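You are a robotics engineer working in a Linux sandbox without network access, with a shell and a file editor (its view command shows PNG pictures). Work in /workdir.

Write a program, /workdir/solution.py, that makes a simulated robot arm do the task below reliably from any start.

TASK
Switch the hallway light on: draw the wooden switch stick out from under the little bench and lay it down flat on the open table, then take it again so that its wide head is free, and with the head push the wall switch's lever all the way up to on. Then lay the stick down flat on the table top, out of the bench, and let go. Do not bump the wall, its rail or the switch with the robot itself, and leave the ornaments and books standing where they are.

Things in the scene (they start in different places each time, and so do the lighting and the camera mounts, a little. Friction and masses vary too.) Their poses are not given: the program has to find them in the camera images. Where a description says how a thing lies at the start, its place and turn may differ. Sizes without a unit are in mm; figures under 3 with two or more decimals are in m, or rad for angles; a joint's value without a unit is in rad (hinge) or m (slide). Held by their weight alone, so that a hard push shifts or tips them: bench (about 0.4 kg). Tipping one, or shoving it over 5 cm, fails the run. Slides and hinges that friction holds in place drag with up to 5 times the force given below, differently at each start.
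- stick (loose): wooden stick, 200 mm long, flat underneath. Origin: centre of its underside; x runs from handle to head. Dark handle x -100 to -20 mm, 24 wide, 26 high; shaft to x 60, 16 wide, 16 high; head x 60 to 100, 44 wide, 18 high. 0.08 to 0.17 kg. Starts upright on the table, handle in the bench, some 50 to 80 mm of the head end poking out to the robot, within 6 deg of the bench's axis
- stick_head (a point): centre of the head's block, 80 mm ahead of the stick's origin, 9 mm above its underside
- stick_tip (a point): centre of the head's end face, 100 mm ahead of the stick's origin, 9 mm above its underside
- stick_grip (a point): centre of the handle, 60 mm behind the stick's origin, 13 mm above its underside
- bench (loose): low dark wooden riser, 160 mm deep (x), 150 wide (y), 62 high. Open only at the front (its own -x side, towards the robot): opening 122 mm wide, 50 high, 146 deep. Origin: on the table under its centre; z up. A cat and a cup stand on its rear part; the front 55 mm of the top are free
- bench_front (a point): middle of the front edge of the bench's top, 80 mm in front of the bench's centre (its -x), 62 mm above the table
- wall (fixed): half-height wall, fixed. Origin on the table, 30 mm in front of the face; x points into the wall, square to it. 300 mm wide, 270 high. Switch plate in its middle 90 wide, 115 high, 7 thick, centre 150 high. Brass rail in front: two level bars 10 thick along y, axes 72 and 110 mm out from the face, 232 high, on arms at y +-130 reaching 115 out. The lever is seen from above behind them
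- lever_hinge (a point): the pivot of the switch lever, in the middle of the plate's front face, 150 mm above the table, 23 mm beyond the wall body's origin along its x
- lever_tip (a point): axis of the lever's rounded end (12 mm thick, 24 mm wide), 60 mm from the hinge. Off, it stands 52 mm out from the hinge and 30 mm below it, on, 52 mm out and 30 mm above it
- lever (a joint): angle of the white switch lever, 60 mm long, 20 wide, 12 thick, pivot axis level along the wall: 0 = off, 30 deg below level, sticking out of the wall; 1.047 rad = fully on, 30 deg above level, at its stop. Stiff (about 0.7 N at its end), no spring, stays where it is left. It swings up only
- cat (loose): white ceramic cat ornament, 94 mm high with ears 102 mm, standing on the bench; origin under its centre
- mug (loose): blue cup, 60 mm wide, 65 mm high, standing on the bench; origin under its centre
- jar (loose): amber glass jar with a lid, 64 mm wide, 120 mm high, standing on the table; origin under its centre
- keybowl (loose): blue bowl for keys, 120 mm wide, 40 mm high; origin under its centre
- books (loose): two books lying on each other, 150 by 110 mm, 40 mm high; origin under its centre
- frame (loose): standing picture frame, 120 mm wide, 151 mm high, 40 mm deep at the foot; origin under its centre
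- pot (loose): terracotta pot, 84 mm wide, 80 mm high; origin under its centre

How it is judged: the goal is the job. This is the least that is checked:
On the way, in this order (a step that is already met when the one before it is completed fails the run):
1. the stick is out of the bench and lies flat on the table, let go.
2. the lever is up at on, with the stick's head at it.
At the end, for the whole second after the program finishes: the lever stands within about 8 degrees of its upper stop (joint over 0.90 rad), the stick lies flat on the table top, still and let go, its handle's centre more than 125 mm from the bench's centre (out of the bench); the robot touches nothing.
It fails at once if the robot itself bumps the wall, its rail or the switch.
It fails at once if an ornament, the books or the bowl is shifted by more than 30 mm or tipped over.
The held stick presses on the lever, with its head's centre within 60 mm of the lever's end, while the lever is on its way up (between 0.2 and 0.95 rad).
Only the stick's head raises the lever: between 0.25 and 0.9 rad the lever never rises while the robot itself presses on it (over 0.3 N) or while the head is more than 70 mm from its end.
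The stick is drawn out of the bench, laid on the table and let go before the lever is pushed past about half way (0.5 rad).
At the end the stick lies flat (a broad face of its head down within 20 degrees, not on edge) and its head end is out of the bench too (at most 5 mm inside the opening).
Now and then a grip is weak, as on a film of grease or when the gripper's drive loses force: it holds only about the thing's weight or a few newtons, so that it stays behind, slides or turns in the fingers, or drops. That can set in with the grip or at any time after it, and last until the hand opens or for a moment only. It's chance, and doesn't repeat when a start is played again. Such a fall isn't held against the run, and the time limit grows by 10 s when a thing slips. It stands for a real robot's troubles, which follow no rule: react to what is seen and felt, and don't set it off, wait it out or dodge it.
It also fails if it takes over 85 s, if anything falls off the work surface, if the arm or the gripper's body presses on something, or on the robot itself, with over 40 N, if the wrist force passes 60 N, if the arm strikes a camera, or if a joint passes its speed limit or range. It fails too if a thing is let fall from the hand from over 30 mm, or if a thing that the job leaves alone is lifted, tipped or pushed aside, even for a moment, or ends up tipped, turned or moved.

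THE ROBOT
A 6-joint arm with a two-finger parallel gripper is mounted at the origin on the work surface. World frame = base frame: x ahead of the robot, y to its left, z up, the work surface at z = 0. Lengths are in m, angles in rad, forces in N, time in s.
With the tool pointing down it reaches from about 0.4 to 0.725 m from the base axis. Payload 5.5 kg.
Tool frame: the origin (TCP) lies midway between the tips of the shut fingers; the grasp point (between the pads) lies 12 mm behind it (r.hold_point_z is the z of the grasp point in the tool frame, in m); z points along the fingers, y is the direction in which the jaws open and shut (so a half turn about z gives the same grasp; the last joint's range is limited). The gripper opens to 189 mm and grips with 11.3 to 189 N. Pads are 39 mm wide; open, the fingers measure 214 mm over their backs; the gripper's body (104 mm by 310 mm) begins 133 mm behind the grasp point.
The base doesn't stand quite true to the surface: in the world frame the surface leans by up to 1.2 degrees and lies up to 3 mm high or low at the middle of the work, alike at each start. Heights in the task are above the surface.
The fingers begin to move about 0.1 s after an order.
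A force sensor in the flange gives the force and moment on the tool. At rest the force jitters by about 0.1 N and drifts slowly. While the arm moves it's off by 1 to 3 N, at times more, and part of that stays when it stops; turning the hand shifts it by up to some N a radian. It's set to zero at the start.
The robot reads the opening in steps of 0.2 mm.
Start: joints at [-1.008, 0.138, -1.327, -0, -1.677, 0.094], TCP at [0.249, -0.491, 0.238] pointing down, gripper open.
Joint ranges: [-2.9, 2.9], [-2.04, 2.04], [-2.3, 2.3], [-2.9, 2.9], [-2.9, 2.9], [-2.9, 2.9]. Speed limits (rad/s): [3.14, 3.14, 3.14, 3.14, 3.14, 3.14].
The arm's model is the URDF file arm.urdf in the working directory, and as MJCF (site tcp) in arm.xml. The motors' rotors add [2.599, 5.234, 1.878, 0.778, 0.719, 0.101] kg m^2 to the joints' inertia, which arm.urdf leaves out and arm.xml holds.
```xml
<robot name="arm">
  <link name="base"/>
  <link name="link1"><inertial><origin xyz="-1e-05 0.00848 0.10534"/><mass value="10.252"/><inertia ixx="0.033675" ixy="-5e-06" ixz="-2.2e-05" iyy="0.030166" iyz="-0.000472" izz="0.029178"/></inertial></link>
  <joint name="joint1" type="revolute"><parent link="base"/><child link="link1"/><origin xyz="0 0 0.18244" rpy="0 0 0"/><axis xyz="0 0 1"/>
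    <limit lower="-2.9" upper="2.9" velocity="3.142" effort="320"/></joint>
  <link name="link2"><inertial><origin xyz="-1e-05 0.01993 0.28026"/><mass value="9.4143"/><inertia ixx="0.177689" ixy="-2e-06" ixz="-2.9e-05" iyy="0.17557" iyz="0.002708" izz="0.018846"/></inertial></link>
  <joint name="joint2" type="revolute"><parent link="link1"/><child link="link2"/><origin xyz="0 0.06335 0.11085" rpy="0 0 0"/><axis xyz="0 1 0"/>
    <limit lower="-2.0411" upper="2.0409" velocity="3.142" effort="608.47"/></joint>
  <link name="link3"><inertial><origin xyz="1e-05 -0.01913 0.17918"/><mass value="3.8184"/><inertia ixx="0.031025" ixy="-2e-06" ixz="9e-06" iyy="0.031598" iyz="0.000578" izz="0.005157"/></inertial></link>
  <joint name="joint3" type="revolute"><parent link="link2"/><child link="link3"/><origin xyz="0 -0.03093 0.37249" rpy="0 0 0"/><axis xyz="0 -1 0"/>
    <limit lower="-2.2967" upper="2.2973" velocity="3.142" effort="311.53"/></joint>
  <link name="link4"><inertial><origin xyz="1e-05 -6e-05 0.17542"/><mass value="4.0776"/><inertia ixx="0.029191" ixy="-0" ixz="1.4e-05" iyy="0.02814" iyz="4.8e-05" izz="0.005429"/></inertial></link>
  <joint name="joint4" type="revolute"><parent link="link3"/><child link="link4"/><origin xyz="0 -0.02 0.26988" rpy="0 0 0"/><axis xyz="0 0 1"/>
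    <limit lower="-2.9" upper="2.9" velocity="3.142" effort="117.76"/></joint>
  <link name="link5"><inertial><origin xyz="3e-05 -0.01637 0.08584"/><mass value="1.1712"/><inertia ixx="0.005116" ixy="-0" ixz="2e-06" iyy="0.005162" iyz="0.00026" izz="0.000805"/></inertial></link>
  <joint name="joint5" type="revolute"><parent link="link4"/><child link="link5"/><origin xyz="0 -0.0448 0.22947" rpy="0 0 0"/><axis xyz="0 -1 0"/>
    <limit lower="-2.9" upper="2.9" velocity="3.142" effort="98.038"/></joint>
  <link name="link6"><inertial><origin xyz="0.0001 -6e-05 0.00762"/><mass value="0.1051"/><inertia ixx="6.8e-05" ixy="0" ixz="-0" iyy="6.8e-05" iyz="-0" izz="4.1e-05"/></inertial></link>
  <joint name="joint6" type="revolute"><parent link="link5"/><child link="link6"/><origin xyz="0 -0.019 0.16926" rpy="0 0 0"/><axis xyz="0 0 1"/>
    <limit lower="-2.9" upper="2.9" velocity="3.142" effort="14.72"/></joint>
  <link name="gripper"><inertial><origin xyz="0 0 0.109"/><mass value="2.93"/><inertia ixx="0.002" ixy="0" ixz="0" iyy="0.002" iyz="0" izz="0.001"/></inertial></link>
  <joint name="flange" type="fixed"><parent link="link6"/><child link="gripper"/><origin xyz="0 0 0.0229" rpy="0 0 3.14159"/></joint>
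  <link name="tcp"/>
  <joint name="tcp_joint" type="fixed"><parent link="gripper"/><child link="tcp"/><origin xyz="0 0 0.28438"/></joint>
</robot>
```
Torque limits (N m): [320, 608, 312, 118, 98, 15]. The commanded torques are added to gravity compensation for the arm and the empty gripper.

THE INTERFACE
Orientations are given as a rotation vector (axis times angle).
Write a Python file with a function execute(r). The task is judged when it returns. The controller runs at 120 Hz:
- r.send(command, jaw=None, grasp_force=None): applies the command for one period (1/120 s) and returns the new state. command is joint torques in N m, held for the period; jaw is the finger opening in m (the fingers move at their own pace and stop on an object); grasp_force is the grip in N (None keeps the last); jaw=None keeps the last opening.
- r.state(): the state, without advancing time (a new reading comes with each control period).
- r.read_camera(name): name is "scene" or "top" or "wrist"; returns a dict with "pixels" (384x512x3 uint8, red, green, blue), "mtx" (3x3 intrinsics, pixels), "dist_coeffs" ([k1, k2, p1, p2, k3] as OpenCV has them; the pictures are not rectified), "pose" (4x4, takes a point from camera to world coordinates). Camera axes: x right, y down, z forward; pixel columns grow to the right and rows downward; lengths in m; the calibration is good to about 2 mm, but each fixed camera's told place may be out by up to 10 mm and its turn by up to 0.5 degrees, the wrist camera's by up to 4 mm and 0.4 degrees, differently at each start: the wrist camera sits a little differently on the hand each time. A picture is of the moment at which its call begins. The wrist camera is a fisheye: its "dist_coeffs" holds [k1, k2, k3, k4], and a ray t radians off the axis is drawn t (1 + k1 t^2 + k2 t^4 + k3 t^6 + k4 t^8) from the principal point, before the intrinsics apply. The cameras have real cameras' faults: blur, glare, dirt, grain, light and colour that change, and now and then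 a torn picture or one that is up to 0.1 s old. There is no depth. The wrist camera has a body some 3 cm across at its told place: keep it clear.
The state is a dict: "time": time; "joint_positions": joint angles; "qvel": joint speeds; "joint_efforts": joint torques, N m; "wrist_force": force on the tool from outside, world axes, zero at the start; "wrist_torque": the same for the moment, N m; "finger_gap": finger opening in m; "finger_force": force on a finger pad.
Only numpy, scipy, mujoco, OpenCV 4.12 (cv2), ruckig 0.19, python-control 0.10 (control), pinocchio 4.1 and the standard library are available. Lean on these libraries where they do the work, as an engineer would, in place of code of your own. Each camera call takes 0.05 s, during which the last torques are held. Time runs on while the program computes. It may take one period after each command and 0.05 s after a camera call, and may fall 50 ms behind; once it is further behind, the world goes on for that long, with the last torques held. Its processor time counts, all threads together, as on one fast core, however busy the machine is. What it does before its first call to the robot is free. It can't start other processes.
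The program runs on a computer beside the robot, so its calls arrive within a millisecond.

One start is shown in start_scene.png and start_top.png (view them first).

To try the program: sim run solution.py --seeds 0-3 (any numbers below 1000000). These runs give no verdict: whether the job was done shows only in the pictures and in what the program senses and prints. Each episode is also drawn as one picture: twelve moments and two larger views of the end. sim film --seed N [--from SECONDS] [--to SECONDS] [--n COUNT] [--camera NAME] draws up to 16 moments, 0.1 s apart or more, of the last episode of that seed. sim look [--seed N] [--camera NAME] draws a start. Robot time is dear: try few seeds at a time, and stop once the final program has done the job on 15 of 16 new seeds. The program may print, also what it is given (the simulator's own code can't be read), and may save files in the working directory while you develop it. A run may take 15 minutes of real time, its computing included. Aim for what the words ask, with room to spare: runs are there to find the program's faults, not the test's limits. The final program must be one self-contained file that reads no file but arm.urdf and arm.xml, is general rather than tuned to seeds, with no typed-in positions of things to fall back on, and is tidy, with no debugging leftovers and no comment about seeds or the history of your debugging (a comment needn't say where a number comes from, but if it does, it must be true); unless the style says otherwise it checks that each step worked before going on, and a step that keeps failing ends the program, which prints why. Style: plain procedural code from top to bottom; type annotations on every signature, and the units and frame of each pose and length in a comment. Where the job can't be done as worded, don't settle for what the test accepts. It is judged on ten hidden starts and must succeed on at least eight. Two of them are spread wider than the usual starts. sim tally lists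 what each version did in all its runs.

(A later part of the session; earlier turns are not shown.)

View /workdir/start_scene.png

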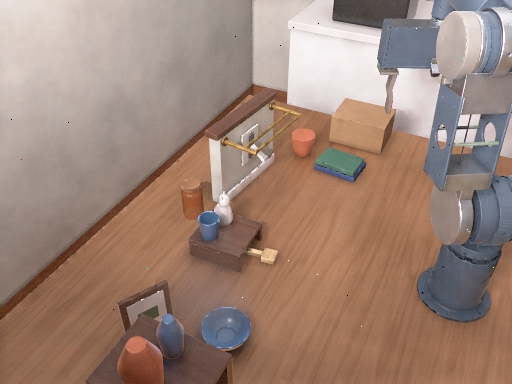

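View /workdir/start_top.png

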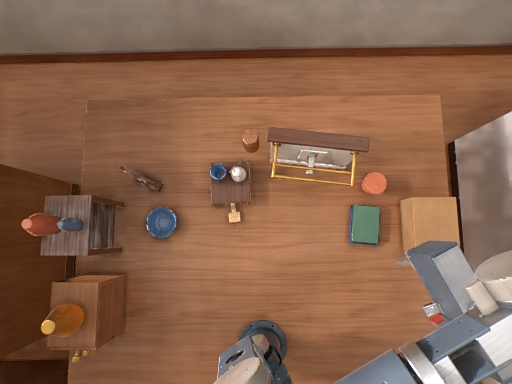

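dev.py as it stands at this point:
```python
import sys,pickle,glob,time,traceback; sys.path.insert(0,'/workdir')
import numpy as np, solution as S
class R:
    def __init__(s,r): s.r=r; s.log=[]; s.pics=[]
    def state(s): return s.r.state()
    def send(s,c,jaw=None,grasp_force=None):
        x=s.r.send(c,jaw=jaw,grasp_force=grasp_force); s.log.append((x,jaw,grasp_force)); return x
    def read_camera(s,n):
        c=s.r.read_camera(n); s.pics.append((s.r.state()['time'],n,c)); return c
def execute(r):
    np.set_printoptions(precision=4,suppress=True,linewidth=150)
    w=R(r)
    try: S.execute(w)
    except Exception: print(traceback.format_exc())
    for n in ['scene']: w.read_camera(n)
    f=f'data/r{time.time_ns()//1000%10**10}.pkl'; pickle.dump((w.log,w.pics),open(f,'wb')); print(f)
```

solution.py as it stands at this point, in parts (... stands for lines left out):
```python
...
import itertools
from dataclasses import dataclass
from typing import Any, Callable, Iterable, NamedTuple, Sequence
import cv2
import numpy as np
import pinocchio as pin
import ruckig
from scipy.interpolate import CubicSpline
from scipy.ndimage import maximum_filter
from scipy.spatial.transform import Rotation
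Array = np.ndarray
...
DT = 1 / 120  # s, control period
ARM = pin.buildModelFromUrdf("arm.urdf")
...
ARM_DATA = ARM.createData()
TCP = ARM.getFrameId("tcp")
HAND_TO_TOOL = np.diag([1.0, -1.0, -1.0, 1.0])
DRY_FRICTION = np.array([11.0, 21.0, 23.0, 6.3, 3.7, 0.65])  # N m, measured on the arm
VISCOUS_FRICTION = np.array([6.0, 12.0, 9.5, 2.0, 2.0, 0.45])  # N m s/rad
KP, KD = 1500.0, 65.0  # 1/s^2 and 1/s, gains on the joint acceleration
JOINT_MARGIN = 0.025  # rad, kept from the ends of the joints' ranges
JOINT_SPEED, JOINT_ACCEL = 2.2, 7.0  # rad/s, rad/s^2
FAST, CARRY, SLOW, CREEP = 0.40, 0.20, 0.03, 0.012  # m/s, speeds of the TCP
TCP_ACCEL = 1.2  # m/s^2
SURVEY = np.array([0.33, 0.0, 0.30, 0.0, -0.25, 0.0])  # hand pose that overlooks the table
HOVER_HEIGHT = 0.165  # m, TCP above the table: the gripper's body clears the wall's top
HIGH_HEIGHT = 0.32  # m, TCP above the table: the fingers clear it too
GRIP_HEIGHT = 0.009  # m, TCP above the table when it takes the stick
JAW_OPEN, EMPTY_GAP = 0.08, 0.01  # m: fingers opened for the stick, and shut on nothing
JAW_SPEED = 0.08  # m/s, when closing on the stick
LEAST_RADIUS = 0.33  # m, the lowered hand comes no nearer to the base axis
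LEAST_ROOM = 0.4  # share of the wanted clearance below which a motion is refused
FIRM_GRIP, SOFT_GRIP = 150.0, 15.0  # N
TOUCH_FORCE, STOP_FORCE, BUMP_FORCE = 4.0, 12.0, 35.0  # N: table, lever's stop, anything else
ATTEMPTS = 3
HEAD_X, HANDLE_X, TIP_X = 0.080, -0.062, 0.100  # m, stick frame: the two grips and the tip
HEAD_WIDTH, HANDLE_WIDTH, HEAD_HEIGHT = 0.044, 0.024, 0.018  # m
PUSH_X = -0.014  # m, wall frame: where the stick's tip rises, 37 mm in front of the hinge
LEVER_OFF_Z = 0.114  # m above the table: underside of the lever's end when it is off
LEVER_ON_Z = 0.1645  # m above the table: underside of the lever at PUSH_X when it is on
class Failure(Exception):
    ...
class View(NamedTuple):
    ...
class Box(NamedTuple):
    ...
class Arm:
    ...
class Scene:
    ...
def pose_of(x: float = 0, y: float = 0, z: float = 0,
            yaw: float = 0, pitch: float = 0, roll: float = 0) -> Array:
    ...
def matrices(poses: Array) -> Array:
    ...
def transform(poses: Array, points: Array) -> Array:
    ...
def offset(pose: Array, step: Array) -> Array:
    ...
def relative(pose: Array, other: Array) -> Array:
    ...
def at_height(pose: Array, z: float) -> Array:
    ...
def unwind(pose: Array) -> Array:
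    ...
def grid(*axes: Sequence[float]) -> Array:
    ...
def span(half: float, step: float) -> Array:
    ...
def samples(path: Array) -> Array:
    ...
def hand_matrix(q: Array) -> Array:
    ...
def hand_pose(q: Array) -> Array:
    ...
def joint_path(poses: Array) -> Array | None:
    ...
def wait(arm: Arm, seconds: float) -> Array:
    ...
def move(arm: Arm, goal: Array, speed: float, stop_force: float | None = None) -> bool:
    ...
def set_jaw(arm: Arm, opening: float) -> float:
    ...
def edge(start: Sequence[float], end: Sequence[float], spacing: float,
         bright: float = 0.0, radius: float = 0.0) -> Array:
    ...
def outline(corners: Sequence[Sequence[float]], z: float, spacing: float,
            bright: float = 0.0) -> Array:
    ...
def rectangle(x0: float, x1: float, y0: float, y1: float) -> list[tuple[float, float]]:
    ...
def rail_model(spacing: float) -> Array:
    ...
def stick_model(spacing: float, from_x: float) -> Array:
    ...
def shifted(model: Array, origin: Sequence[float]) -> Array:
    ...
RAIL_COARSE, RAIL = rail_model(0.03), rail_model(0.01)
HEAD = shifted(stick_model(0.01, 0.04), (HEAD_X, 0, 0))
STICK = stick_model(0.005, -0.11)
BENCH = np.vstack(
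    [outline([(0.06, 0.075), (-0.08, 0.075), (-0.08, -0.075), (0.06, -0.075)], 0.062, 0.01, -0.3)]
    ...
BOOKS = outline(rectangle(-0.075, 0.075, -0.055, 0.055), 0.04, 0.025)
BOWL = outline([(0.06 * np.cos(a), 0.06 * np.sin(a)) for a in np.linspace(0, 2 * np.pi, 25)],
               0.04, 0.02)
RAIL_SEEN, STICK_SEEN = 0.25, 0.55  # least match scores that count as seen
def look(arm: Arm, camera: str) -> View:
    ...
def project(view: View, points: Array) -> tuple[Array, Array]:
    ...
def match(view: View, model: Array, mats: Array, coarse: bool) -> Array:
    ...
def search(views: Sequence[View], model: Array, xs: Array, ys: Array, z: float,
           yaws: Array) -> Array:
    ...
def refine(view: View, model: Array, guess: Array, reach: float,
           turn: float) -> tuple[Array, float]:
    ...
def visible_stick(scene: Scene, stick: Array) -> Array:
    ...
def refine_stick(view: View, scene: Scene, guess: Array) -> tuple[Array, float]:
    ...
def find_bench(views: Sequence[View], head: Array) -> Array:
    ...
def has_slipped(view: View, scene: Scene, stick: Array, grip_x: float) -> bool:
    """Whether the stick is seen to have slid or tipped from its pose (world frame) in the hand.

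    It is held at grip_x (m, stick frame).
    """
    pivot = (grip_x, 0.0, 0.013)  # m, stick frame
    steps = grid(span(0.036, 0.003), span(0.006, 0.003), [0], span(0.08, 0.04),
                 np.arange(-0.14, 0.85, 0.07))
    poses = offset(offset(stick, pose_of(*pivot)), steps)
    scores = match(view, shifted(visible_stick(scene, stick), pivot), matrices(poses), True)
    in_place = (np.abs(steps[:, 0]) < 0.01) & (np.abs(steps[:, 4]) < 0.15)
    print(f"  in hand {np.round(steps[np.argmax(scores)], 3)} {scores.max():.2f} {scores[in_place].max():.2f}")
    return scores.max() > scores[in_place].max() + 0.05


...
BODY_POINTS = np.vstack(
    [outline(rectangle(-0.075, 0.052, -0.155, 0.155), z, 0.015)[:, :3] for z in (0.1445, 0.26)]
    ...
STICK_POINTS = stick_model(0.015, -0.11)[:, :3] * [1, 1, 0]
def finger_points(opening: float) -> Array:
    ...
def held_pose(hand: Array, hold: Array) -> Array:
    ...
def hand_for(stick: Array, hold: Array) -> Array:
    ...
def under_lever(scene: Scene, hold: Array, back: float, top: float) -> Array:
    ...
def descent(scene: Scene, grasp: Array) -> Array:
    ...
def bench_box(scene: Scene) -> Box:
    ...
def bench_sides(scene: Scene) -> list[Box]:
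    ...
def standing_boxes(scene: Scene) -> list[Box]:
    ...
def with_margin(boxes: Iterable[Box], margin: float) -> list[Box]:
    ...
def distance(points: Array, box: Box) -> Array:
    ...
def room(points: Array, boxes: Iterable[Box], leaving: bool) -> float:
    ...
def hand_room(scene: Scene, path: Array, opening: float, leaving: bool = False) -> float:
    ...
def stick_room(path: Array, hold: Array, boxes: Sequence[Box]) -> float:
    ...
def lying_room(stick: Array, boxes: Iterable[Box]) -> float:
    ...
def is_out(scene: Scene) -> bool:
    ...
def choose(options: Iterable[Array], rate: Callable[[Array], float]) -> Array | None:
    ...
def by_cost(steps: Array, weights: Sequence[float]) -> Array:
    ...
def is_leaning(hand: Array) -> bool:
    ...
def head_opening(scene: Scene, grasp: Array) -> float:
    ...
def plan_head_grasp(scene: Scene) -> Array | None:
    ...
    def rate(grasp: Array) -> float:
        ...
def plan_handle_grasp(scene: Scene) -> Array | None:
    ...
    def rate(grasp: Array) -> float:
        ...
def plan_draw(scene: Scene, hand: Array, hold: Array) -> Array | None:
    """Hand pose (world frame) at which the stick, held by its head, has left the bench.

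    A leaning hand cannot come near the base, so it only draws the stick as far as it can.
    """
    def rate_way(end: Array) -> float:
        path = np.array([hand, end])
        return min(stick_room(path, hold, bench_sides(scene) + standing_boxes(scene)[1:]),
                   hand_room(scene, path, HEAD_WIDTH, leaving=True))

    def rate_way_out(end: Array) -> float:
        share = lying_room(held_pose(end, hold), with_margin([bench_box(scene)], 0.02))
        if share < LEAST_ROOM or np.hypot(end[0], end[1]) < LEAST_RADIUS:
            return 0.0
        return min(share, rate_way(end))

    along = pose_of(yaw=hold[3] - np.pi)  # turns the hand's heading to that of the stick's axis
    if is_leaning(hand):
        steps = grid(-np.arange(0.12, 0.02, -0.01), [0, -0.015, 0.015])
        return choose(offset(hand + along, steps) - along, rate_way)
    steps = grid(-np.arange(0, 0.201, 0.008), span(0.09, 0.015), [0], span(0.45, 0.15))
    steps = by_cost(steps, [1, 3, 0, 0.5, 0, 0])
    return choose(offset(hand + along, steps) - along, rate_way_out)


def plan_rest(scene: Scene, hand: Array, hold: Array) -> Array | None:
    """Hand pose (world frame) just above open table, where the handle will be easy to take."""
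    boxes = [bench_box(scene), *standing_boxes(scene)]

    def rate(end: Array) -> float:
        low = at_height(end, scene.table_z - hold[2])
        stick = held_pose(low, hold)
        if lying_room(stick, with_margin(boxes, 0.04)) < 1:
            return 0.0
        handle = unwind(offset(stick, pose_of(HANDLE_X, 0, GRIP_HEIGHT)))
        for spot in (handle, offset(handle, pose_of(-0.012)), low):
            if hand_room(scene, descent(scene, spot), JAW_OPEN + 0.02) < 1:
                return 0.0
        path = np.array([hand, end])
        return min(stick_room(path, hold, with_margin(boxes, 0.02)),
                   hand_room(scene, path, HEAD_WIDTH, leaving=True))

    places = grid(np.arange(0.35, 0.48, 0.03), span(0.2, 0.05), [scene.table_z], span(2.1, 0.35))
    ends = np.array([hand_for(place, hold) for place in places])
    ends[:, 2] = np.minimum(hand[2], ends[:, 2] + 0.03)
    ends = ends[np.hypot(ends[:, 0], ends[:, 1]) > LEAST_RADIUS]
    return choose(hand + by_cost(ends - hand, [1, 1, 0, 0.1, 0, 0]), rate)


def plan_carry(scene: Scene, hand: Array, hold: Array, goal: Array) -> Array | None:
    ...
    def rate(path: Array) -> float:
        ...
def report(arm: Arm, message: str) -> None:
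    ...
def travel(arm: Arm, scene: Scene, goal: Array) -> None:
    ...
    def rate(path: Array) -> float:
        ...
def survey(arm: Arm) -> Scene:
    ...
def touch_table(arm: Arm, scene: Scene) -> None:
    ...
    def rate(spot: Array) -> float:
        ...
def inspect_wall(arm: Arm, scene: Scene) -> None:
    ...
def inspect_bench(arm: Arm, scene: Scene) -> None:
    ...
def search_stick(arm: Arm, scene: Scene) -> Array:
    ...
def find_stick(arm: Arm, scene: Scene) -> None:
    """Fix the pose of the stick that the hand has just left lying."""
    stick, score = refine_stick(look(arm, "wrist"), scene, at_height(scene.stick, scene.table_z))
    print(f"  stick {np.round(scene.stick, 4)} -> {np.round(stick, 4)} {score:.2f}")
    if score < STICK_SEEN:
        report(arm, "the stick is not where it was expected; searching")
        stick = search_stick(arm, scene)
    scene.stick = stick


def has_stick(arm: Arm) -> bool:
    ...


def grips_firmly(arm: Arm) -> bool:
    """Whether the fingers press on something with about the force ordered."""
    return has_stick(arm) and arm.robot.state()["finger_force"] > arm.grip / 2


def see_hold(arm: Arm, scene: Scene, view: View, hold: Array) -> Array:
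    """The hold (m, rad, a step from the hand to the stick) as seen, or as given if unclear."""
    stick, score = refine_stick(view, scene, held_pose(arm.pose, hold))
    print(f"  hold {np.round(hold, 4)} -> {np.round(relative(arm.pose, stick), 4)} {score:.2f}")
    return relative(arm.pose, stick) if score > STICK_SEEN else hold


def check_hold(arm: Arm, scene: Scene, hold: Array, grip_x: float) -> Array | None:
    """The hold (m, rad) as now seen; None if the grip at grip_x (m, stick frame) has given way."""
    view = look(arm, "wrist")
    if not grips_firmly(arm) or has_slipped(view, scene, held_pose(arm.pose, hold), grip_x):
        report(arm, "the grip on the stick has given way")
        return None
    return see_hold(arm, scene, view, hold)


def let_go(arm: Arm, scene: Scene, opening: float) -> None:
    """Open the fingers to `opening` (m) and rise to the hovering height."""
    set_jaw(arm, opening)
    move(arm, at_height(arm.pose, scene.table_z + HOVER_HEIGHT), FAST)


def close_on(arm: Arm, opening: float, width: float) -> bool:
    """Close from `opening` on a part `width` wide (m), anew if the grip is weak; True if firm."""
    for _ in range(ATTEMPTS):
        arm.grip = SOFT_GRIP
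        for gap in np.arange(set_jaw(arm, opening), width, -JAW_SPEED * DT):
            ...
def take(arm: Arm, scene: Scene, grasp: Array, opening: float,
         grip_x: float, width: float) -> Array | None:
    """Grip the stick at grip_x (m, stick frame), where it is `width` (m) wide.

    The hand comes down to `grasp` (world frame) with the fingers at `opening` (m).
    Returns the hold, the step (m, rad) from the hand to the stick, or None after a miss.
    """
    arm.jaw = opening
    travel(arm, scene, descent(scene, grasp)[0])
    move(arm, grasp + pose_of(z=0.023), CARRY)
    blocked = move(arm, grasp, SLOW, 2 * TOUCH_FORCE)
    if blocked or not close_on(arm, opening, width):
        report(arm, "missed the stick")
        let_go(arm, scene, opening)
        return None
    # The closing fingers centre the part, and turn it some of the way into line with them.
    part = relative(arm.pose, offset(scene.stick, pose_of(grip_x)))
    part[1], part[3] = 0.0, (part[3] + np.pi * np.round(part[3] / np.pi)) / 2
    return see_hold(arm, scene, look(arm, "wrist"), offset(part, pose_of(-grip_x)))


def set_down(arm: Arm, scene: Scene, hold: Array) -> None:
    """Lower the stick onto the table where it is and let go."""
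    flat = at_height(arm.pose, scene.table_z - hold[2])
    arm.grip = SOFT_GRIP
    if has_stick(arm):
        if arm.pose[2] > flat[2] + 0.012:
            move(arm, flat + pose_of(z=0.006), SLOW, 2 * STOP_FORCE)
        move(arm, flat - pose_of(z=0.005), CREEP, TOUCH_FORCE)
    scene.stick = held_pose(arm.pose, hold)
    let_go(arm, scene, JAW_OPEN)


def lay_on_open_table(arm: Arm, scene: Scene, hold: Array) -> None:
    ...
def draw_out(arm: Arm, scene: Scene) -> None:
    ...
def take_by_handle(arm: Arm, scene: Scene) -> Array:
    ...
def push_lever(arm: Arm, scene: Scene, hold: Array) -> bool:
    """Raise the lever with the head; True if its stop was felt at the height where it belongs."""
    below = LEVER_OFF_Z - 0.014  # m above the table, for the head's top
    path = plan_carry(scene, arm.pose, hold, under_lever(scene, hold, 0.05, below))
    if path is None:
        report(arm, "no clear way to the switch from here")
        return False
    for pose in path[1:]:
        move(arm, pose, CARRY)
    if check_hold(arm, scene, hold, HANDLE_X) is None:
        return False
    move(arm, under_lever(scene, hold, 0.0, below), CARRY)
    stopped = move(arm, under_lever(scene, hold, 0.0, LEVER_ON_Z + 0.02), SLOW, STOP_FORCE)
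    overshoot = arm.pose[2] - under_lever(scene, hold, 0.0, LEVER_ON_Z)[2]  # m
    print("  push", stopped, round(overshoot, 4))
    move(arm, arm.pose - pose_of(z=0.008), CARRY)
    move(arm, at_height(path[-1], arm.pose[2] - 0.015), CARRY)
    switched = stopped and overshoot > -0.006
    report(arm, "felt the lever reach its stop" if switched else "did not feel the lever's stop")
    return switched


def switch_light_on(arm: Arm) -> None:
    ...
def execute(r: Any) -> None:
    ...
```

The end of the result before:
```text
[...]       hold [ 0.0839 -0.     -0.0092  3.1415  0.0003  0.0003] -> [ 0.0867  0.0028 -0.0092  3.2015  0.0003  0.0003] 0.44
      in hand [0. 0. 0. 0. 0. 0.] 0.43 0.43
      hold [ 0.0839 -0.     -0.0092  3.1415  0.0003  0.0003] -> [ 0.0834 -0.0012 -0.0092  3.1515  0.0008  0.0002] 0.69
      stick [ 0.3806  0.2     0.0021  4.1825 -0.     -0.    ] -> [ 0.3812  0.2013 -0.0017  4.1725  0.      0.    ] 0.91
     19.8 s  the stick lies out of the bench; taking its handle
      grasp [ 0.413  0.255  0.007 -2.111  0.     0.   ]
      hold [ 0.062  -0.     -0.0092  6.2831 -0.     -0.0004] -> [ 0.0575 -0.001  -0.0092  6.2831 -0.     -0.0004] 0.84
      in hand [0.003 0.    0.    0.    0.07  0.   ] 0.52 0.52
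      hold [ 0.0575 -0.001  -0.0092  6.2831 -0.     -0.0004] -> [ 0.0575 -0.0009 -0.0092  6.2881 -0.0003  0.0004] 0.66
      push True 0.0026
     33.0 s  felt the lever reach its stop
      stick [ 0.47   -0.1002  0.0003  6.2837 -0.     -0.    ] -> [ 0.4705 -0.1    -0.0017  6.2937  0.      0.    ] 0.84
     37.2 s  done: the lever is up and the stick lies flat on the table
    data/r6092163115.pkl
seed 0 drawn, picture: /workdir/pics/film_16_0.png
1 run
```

```bash
cd /workdir; python3 - <<'E'
s=open('solution.py').read()
def between(a,b,new):
    global s
    i=s.index(a); j=s.index(b,i); s=s[:i]+new+s[j:]
def rep(a,b):
    global s
    assert a in s,a
    s=s.replace(a,b)
between('def see_hold','def let_go','''def check_hold(arm: Arm, scene: Scene, hold: Array, grip_x: float) -> Array | None:
    """Correct a hold (m, rad, a step from the hand to the stick) by what the wrist camera sees.

    Returns None if the grip, at grip_x (m, stick frame), has given way.
    """
    view, expected = look(arm, "wrist"), held_pose(arm.pose, hold)
    if not grips_firmly(arm) or has_slipped(view, scene, expected, grip_x):
        report(arm, "the grip on the stick has given way")
        return None
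    stick, score = refine_stick(view, scene, expected)
    print(f"  hold {np.round(hold, 4)} -> {np.round(relative(arm.pose, stick), 4)} {score:.2f}")
    return relative(arm.pose, stick) if score > STICK_SEEN else hold


''')
rep('''    return see_hold(arm, scene, look(arm, "wrist"), offset(part, pose_of(-grip_x)))''','''    return offset(part, pose_of(-grip_x))''')
rep("[0], span(0.08, 0.04),","[0], span(0.15, 0.05),")
rep("np.abs(steps[:, 0]) < 0.01)","np.abs(steps[:, 0]) < 0.016)")
rep('''    along = pose_of(yaw=hold[3] - np.pi)  # turns the hand's heading to that of the stick's axis
''','''    along = pose_of(yaw=scene.bench[3] - hand[3])  # so that steps go along the bench's axis
''')
rep('''    if check_hold(arm, scene, hold, HANDLE_X) is None:
        return False
''','''    hold = check_hold(arm, scene, hold, HANDLE_X)
    if hold is None:
        return False
''')
rep('''        if lying_room(stick, with_margin(boxes, 0.04)) < 1:
            return 0.0
        handle = unwind(offset(stick, pose_of(HANDLE_X, 0, GRIP_HEIGHT)))
        for spot in (handle, offset(handle, pose_of(-0.012)), low):
            if hand_room(scene, descent(scene, spot), JAW_OPEN + 0.02) < 1:
                return 0.0
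        path = np.array([hand, end])
        return min(stick_room(path, hold, with_margin(boxes, 0.02)),
''','''        share = lying_room(stick, with_margin(boxes, 0.045))
        handle = unwind(offset(stick, pose_of(HANDLE_X, 0, GRIP_HEIGHT)))
        for spot in (handle, offset(handle, pose_of(-0.012)), low):
            if share < 0.7:
                return 0.0
            share = min(share, hand_room(scene, descent(scene, spot), JAW_OPEN + 0.02))
        path = np.array([hand, end])
        return min(share, stick_room(path, hold, with_margin(boxes, 0.02)),
''')
rep("places = grid(np.arange(0.35, 0.48, 0.03), span(0.2, 0.05), [scene.table_z], span(2.1, 0.35))","places = grid(np.arange(0.32, 0.48, 0.03), span(0.2, 0.05), [scene.table_z], span(2.1, 0.35))")
rep('''    stick, score = refine_stick(look(arm, "wrist"), scene, at_height(scene.stick, scene.table_z))''','''    stick, score = refine_stick(look(arm, "wrist"), scene, scene.stick)''')
rep("scene.stick = held_pose(arm.pose, hold)","scene.stick = at_height(held_pose(arm.pose, hold), scene.table_z)")
open('solution.py','w').write(s)
E
export OMP_NUM_THREADS=1 OPENBLAS_NUM_THREADS=1; for i in 1 2 3; do python3 plan_test.py $i 300 | grep -v ^lean & done; wait
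```

```text
{} 300
rail gap [0.02  0.021 0.022 0.022 0.022 0.022 0.022 0.022 0.022 0.022 0.022 0.022 0.022 0.022 0.022]
via 0.7233333333333334 time max [0.526 0.29  2.049 0.305 0.062] [0.014 0.021 0.04  0.066 0.028]
{} 300
rail gap [0.022 0.022 0.022 0.022 0.022 0.022 0.022 0.022 0.022 0.022 0.022 0.022 0.023 0.023 0.023]
via 0.6766666666666666 time max [0.814 0.141 0.106 0.397 0.078] [0.028 0.021 0.034 0.075 0.029]
head wall [0.61  0.139 0.    0.109] head [ 0.582 -0.1    0.     2.925] corner [-0.061  0.084]
{'head': 1} 300
rail gap [0.021 0.021 0.022 0.022 0.022 0.022 0.022 0.022 0.022 0.022 0.022 0.023 0.023 0.023 0.023]
via 0.7491638795986622 time max [0.631 0.292 2.24  0.325 0.077] [0.02  0.022 0.04  0.075 0.029]
```

```bash
cd /workdir; cat > mkfault.py <<'E'
import sys
s=open('dev.py').read()
s=s.replace("        x=s.r.send(","""        st=s.r.state(); z=S.hand_matrix(st['joint_positions'])[2,3]; g=st['finger_gap']; t=st['time']; M=%r
        if not hasattr(s,'t0') and jaw==0 and grasp_force>100 and ((M=='behind' and z>.0115) or (M=='half' and S.hand_matrix(st['joint_positions'])[0,3]<.46) or (M in('pivot','drop','moment') and z>.125) or (M=='carry' and z>.085) or (M=='after' and z>.14 and st['wrist_force'][2]<-12)): s.t0=t; s.on=True; print('INJECT',M,t)
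        if getattr(s,'on',0):
            if jaw>0: s.on=False
            elif M in('behind','half'): jaw=.05 if t-s.t0<1.0 else jaw
            elif M=='pivot': grasp_force=11.3
            elif M=='moment': jaw=.0243 if t-s.t0<.13 else jaw
            elif M=='after': jaw=.03 if .5<t-s.t0<1.0 else jaw
            else: jaw=.03 if t-s.t0<.5 else jaw
        x=s.r.send("""%sys.argv[1])
open('fault.py','w').write(s)
E
python3 mkfault.py half; sim run fault.py --seeds 11; python3 mkfault.py moment; sim run fault.py --seeds 9;  python3 mkfault.py drop; sim run fault.py --seeds 6
```

```text
seed 11: ran (50.94 s, 3.13 s of it while the program computed)
  peaks (forces smoothed over 0.04 s; joint_speed as a share of its limit): {'wrist_N': 12.05, 'joint_speed': 0.7}
  printed:
      wall [ 0.6317 -0.235  -0.0016 -0.34    0.      0.    ] -> [ 0.636  -0.235  -0.0016 -0.33    0.      0.    ] 0.41
      head [ 0.5738  0.255  -0.0016  3.0916  0.      0.    ] -> [ 0.5747  0.2633 -0.0016  3.1266  0.      0.    ] 1.06
     11.4 s  found the wall, the bench and the stick
      bench [-0.042 -0.001  0.    -3.112  0.     0.   ] -0.0015501060884518525 [ 0.43 -0.41] [0.385 0.425]
      grasp [ 0.491  0.265  0.007 -0.015  0.     0.   ] [ 0.084  0.     0.009 -3.142  0.     0.   ]
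    INJECT half 16.0833
     17.2 s  the grip on the stick has given way
      stick [ 0.4149  0.2706 -0.0016  3.1266  0.      0.    ] -> [ 0.4266  0.2772 -0.0016  3.0116  0.      0.    ] 0.17
     20.1 s  the stick is not where it was expected; searching
      search [ 0.51    0.2604 -0.0016  3.1466  0.      0.    ] [0.82, 0.31, 0.13, 0.3]
      grasp [0.426 0.26  0.007 0.005 0.    0.   ] [ 0.084  0.     0.009 -3.142  0.     0.   ]
      in hand [-0.003  0.003  0.     0.05  -0.07   0.   ] 0.46 0.46
      hold [ 0.0838 -0.     -0.0092  3.1415  0.0003  0.0001] -> [ 0.0877  0.0012 -0.0092  3.1865  0.0002  0.0002] 0.64
      stick [ 0.3505  0.2003 -0.0016  2.1005  0.      0.    ] -> [ 0.348   0.1978 -0.0016  2.0655  0.      0.    ] 0.82
     32.4 s  the stick lies out of the bench; taking its handle
      grasp [0.377 0.143 0.007 2.065 0.    0.   ]
      in hand [-0.003 -0.003  0.     0.     0.14   0.   ] 0.51 0.51
      hold [ 0.0621 -0.     -0.0091 -0.0001 -0.0003  0.0001] -> [ 0.0556 -0.0011 -0.0091 -0.0051 -0.0005  0.0004] 0.65
      push True 0.0035
     45.3 s  felt the lever reach its stop
      stick [ 0.4701 -0.2001 -0.0016 -0.35    0.      0.    ] -> [ 0.4633 -0.2012 -0.0016 -0.345   0.      0.    ] 0.77
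     49.5 s  done: the lever is up and the stick lies flat on the table
    data/r6260111010.pkl
seed 11 drawn, picture: /workdir/pics/film_17_11.png
1 run
seed 9: ran (67.03 s, 4.6 s of it while the program computed)
  peaks (forces smoothed over 0.04 s; joint_speed as a share of its limit): {'wrist_N': 12.46, 'joint_speed': 0.7}
  printed:
      wall [0.647  0.1253 0.0004 0.12   0.     0.    ] -> [0.6472 0.1279 0.0004 0.12   0.     0.    ] 0.35
      head [ 0.5957 -0.194   0.0004  3.2866  0.      0.    ] -> [ 0.5963 -0.1944  0.0004  3.2866  0.      0.    ] 1.19
     10.6 s  found the wall, the bench and the stick
      bench [-0.048 -0.01   0.    -3.112  0.     0.   ] 0.0003515473509226319 [ 0.39 -0.42] [0.42 0.4 ]
      grasp [ 0.513 -0.207  0.009  0.145  0.     0.   ] [ 0.084  0.     0.009 -3.142  0.     0.   ]
      in hand [0. 0. 0. 0. 0. 0.] 0.50 0.50
      hold [ 0.0839  0.     -0.0092  3.1417  0.0004 -0.0002] -> [ 0.0854 -0.0005 -0.0092  3.1667  0.0001 -0.0003] 0.76
      stick [ 0.3802 -0.15    0.0004  4.1832  0.      0.    ] -> [ 0.3822 -0.15    0.0004  4.1682  0.      0.    ] 0.96
     19.4 s  the stick lies out of the bench; taking its handle
      grasp [ 0.414 -0.097  0.009 -2.115  0.     0.   ]
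     28.7 s  the grip on the stick has given way
      stick [0.4842 0.1082 0.0004 6.4029 0.     0.    ] -> [0.4652 0.1351 0.0004 6.2379 0.     0.    ] 0.03
     30.3 s  the stick is not where it was expected; searching
      search [ 0.3634 -0.1721  0.0004  4.1838  0.      0.    ] [0.79, 0.21, 0.24, 0.21]
     33.2 s  the stick lies out of the bench; taking its handle
      grasp [ 0.395 -0.119  0.009 -2.099  0.     0.   ]
      in hand [ 0.003 -0.003  0.     0.     0.07   0.   ] 0.57 0.57
      hold [ 0.062  -0.     -0.0091  6.2831  0.0002 -0.0002] -> [ 0.063  -0.0015 -0.0091  6.2831 -0.      0.0002] 0.78
    INJECT moment 43.7417
      push False 0.0197
     46.5 s  did not feel the lever's stop
      stick [0.4844 0.1081 0.0004 6.4032 0.     0.    ] -> [0.5117 0.0993 0.0004 6.5732 0.     0.    ] 0.47
     47.9 s  the stick is not where it was expected; searching
      search [0.53   0.1031 0.0004 0.2918 0.     0.    ] [0.81, 0.26, 0.17, 0.21]
     50.6 s  the stick lies out of the bench; taking its handle
      grasp [ 0.471  0.085  0.009  0.292 -0.2    0.   ]
      in hand [ 0.006 -0.003  0.     0.     0.07   0.   ] 0.56 0.56
      hold [ 0.062   0.     -0.0091  0.0002  0.2001  0.0004] -> [ 0.064  -0.0015 -0.0091  0.0002  0.2     0.    ] 0.84
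      push True 0.0047
     61.2 s  felt the lever reach its stop
      stick [ 0.4695  0.1007  0.0004 -0.3509  0.      0.    ] -> [ 0.4711  0.0965  0.0004 -0.3409  0.      0.    ] 0.97
     65.5 s  done: the lever is up and the stick lies flat on the table
    data/r6349921360.pkl
seed 9 drawn, picture: /workdir/pics/film_18_9.png
1 run
seed 6: ran (71.1 s, 3.92 s of it while the program computed)
  peaks (forces smoothed over 0.04 s; joint_speed as a share of its limit): {'wrist_N': 17.36, 'joint_speed': 0.7}
  printed:
      wall [0.6225 0.1175 0.0003 0.155  0.     0.    ] -> [0.6232 0.1166 0.0003 0.145  0.     0.    ] 0.41
      head [ 0.6035 -0.1951  0.0003  3.2416  0.      0.    ] -> [ 0.6054 -0.1985  0.0003  3.2416  0.      0.    ] 1.13
     10.5 s  found the wall, the bench and the stick
      bench [-0.055  0.007  0.    -3.052  0.     0.   ] 0.0002722479139137257 [ 0.51 -0.4 ] [0.42  0.395]
      grasp [ 0.522 -0.207  0.009  0.15   0.     0.   ] [ 0.084  0.     0.009 -3.092  0.     0.   ]
     14.5 s  the grip is weak; gripping anew
      in hand [-0.003  0.003  0.     0.05  -0.07   0.   ] 0.42 0.42
      hold [ 0.0839 -0.002  -0.0092  3.1168  0.0004 -0.0002] -> [ 0.0853 -0.0012 -0.0092  3.1468 -0.     -0.0004] 0.60
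      stick [ 0.4095 -0.1496  0.0003  4.1831  0.      0.    ] -> [ 0.4095 -0.1496  0.0003  4.1831  0.      0.    ] 0.79
     20.9 s  the stick lies out of the bench; taking its handle
      grasp [ 0.441 -0.096  0.009 -2.1    0.     0.   ]
      in hand [0.   0.   0.   0.   0.07 0.  ] 0.47 0.47
      hold [ 0.0621  0.     -0.0091  6.2833 -0.0003 -0.0001] -> [ 0.0606 -0.0009 -0.0091  6.2883 -0.0007 -0.0002] 0.73
    INJECT drop 32.3833
      push False 0.0197
     35.1 s  did not feel the lever's stop
      stick [0.4609 0.093  0.0003 6.4282 0.     0.    ] -> [0.4854 0.0918 0.0003 6.4582 0.     0.    ] 0.37
     36.5 s  the stick is not where it was expected; searching
      search [0.5056 0.0954 0.0003 0.1718 0.     0.    ] [0.65, 0.23, 0.16, 0.31]
     39.5 s  the stick lies out of the bench; taking its handle
      grasp [ 0.444  0.085  0.009  0.172 -0.2    0.   ]
      in hand [0.006 0.    0.    0.    0.07  0.   ] 0.46 0.46
      hold [ 0.0621  0.     -0.009   0.0001  0.1999 -0.0016] -> [ 0.0636 -0.0009 -0.009   0.0051  0.1998 -0.002 ] 0.64
      push False 0.0195
     50.5 s  did not feel the lever's stop
      stick [0.47   0.0495 0.0003 0.7    0.     0.    ] -> [0.4728 0.0501 0.0003 0.71   0.     0.    ] 0.77
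     55.1 s  the stick lies out of the bench; taking its handle
      grasp [ 0.426  0.01   0.009  0.71  -0.1    0.   ]
      in hand [0.003 0.    0.    0.    0.07  0.   ] 0.48 0.48
      hold [ 0.0625 -0.     -0.0091 -0.0001  0.099   0.0014] -> [ 0.0615 -0.0005 -0.0091 -0.0001  0.099   0.001 ] 0.66
      push True 0.0033
     65.3 s  felt the lever reach its stop
      stick [0.4699 0.0998 0.0003 0.35   0.     0.    ] -> [0.4699 0.0984 0.0003 0.355  0.     0.    ] 0.78
     69.6 s  done: the lever is up and the stick lies flat on the table
    data/r6436963955.pkl
seed 6 drawn, picture: /workdir/pics/film_19_6.png
1 run
```

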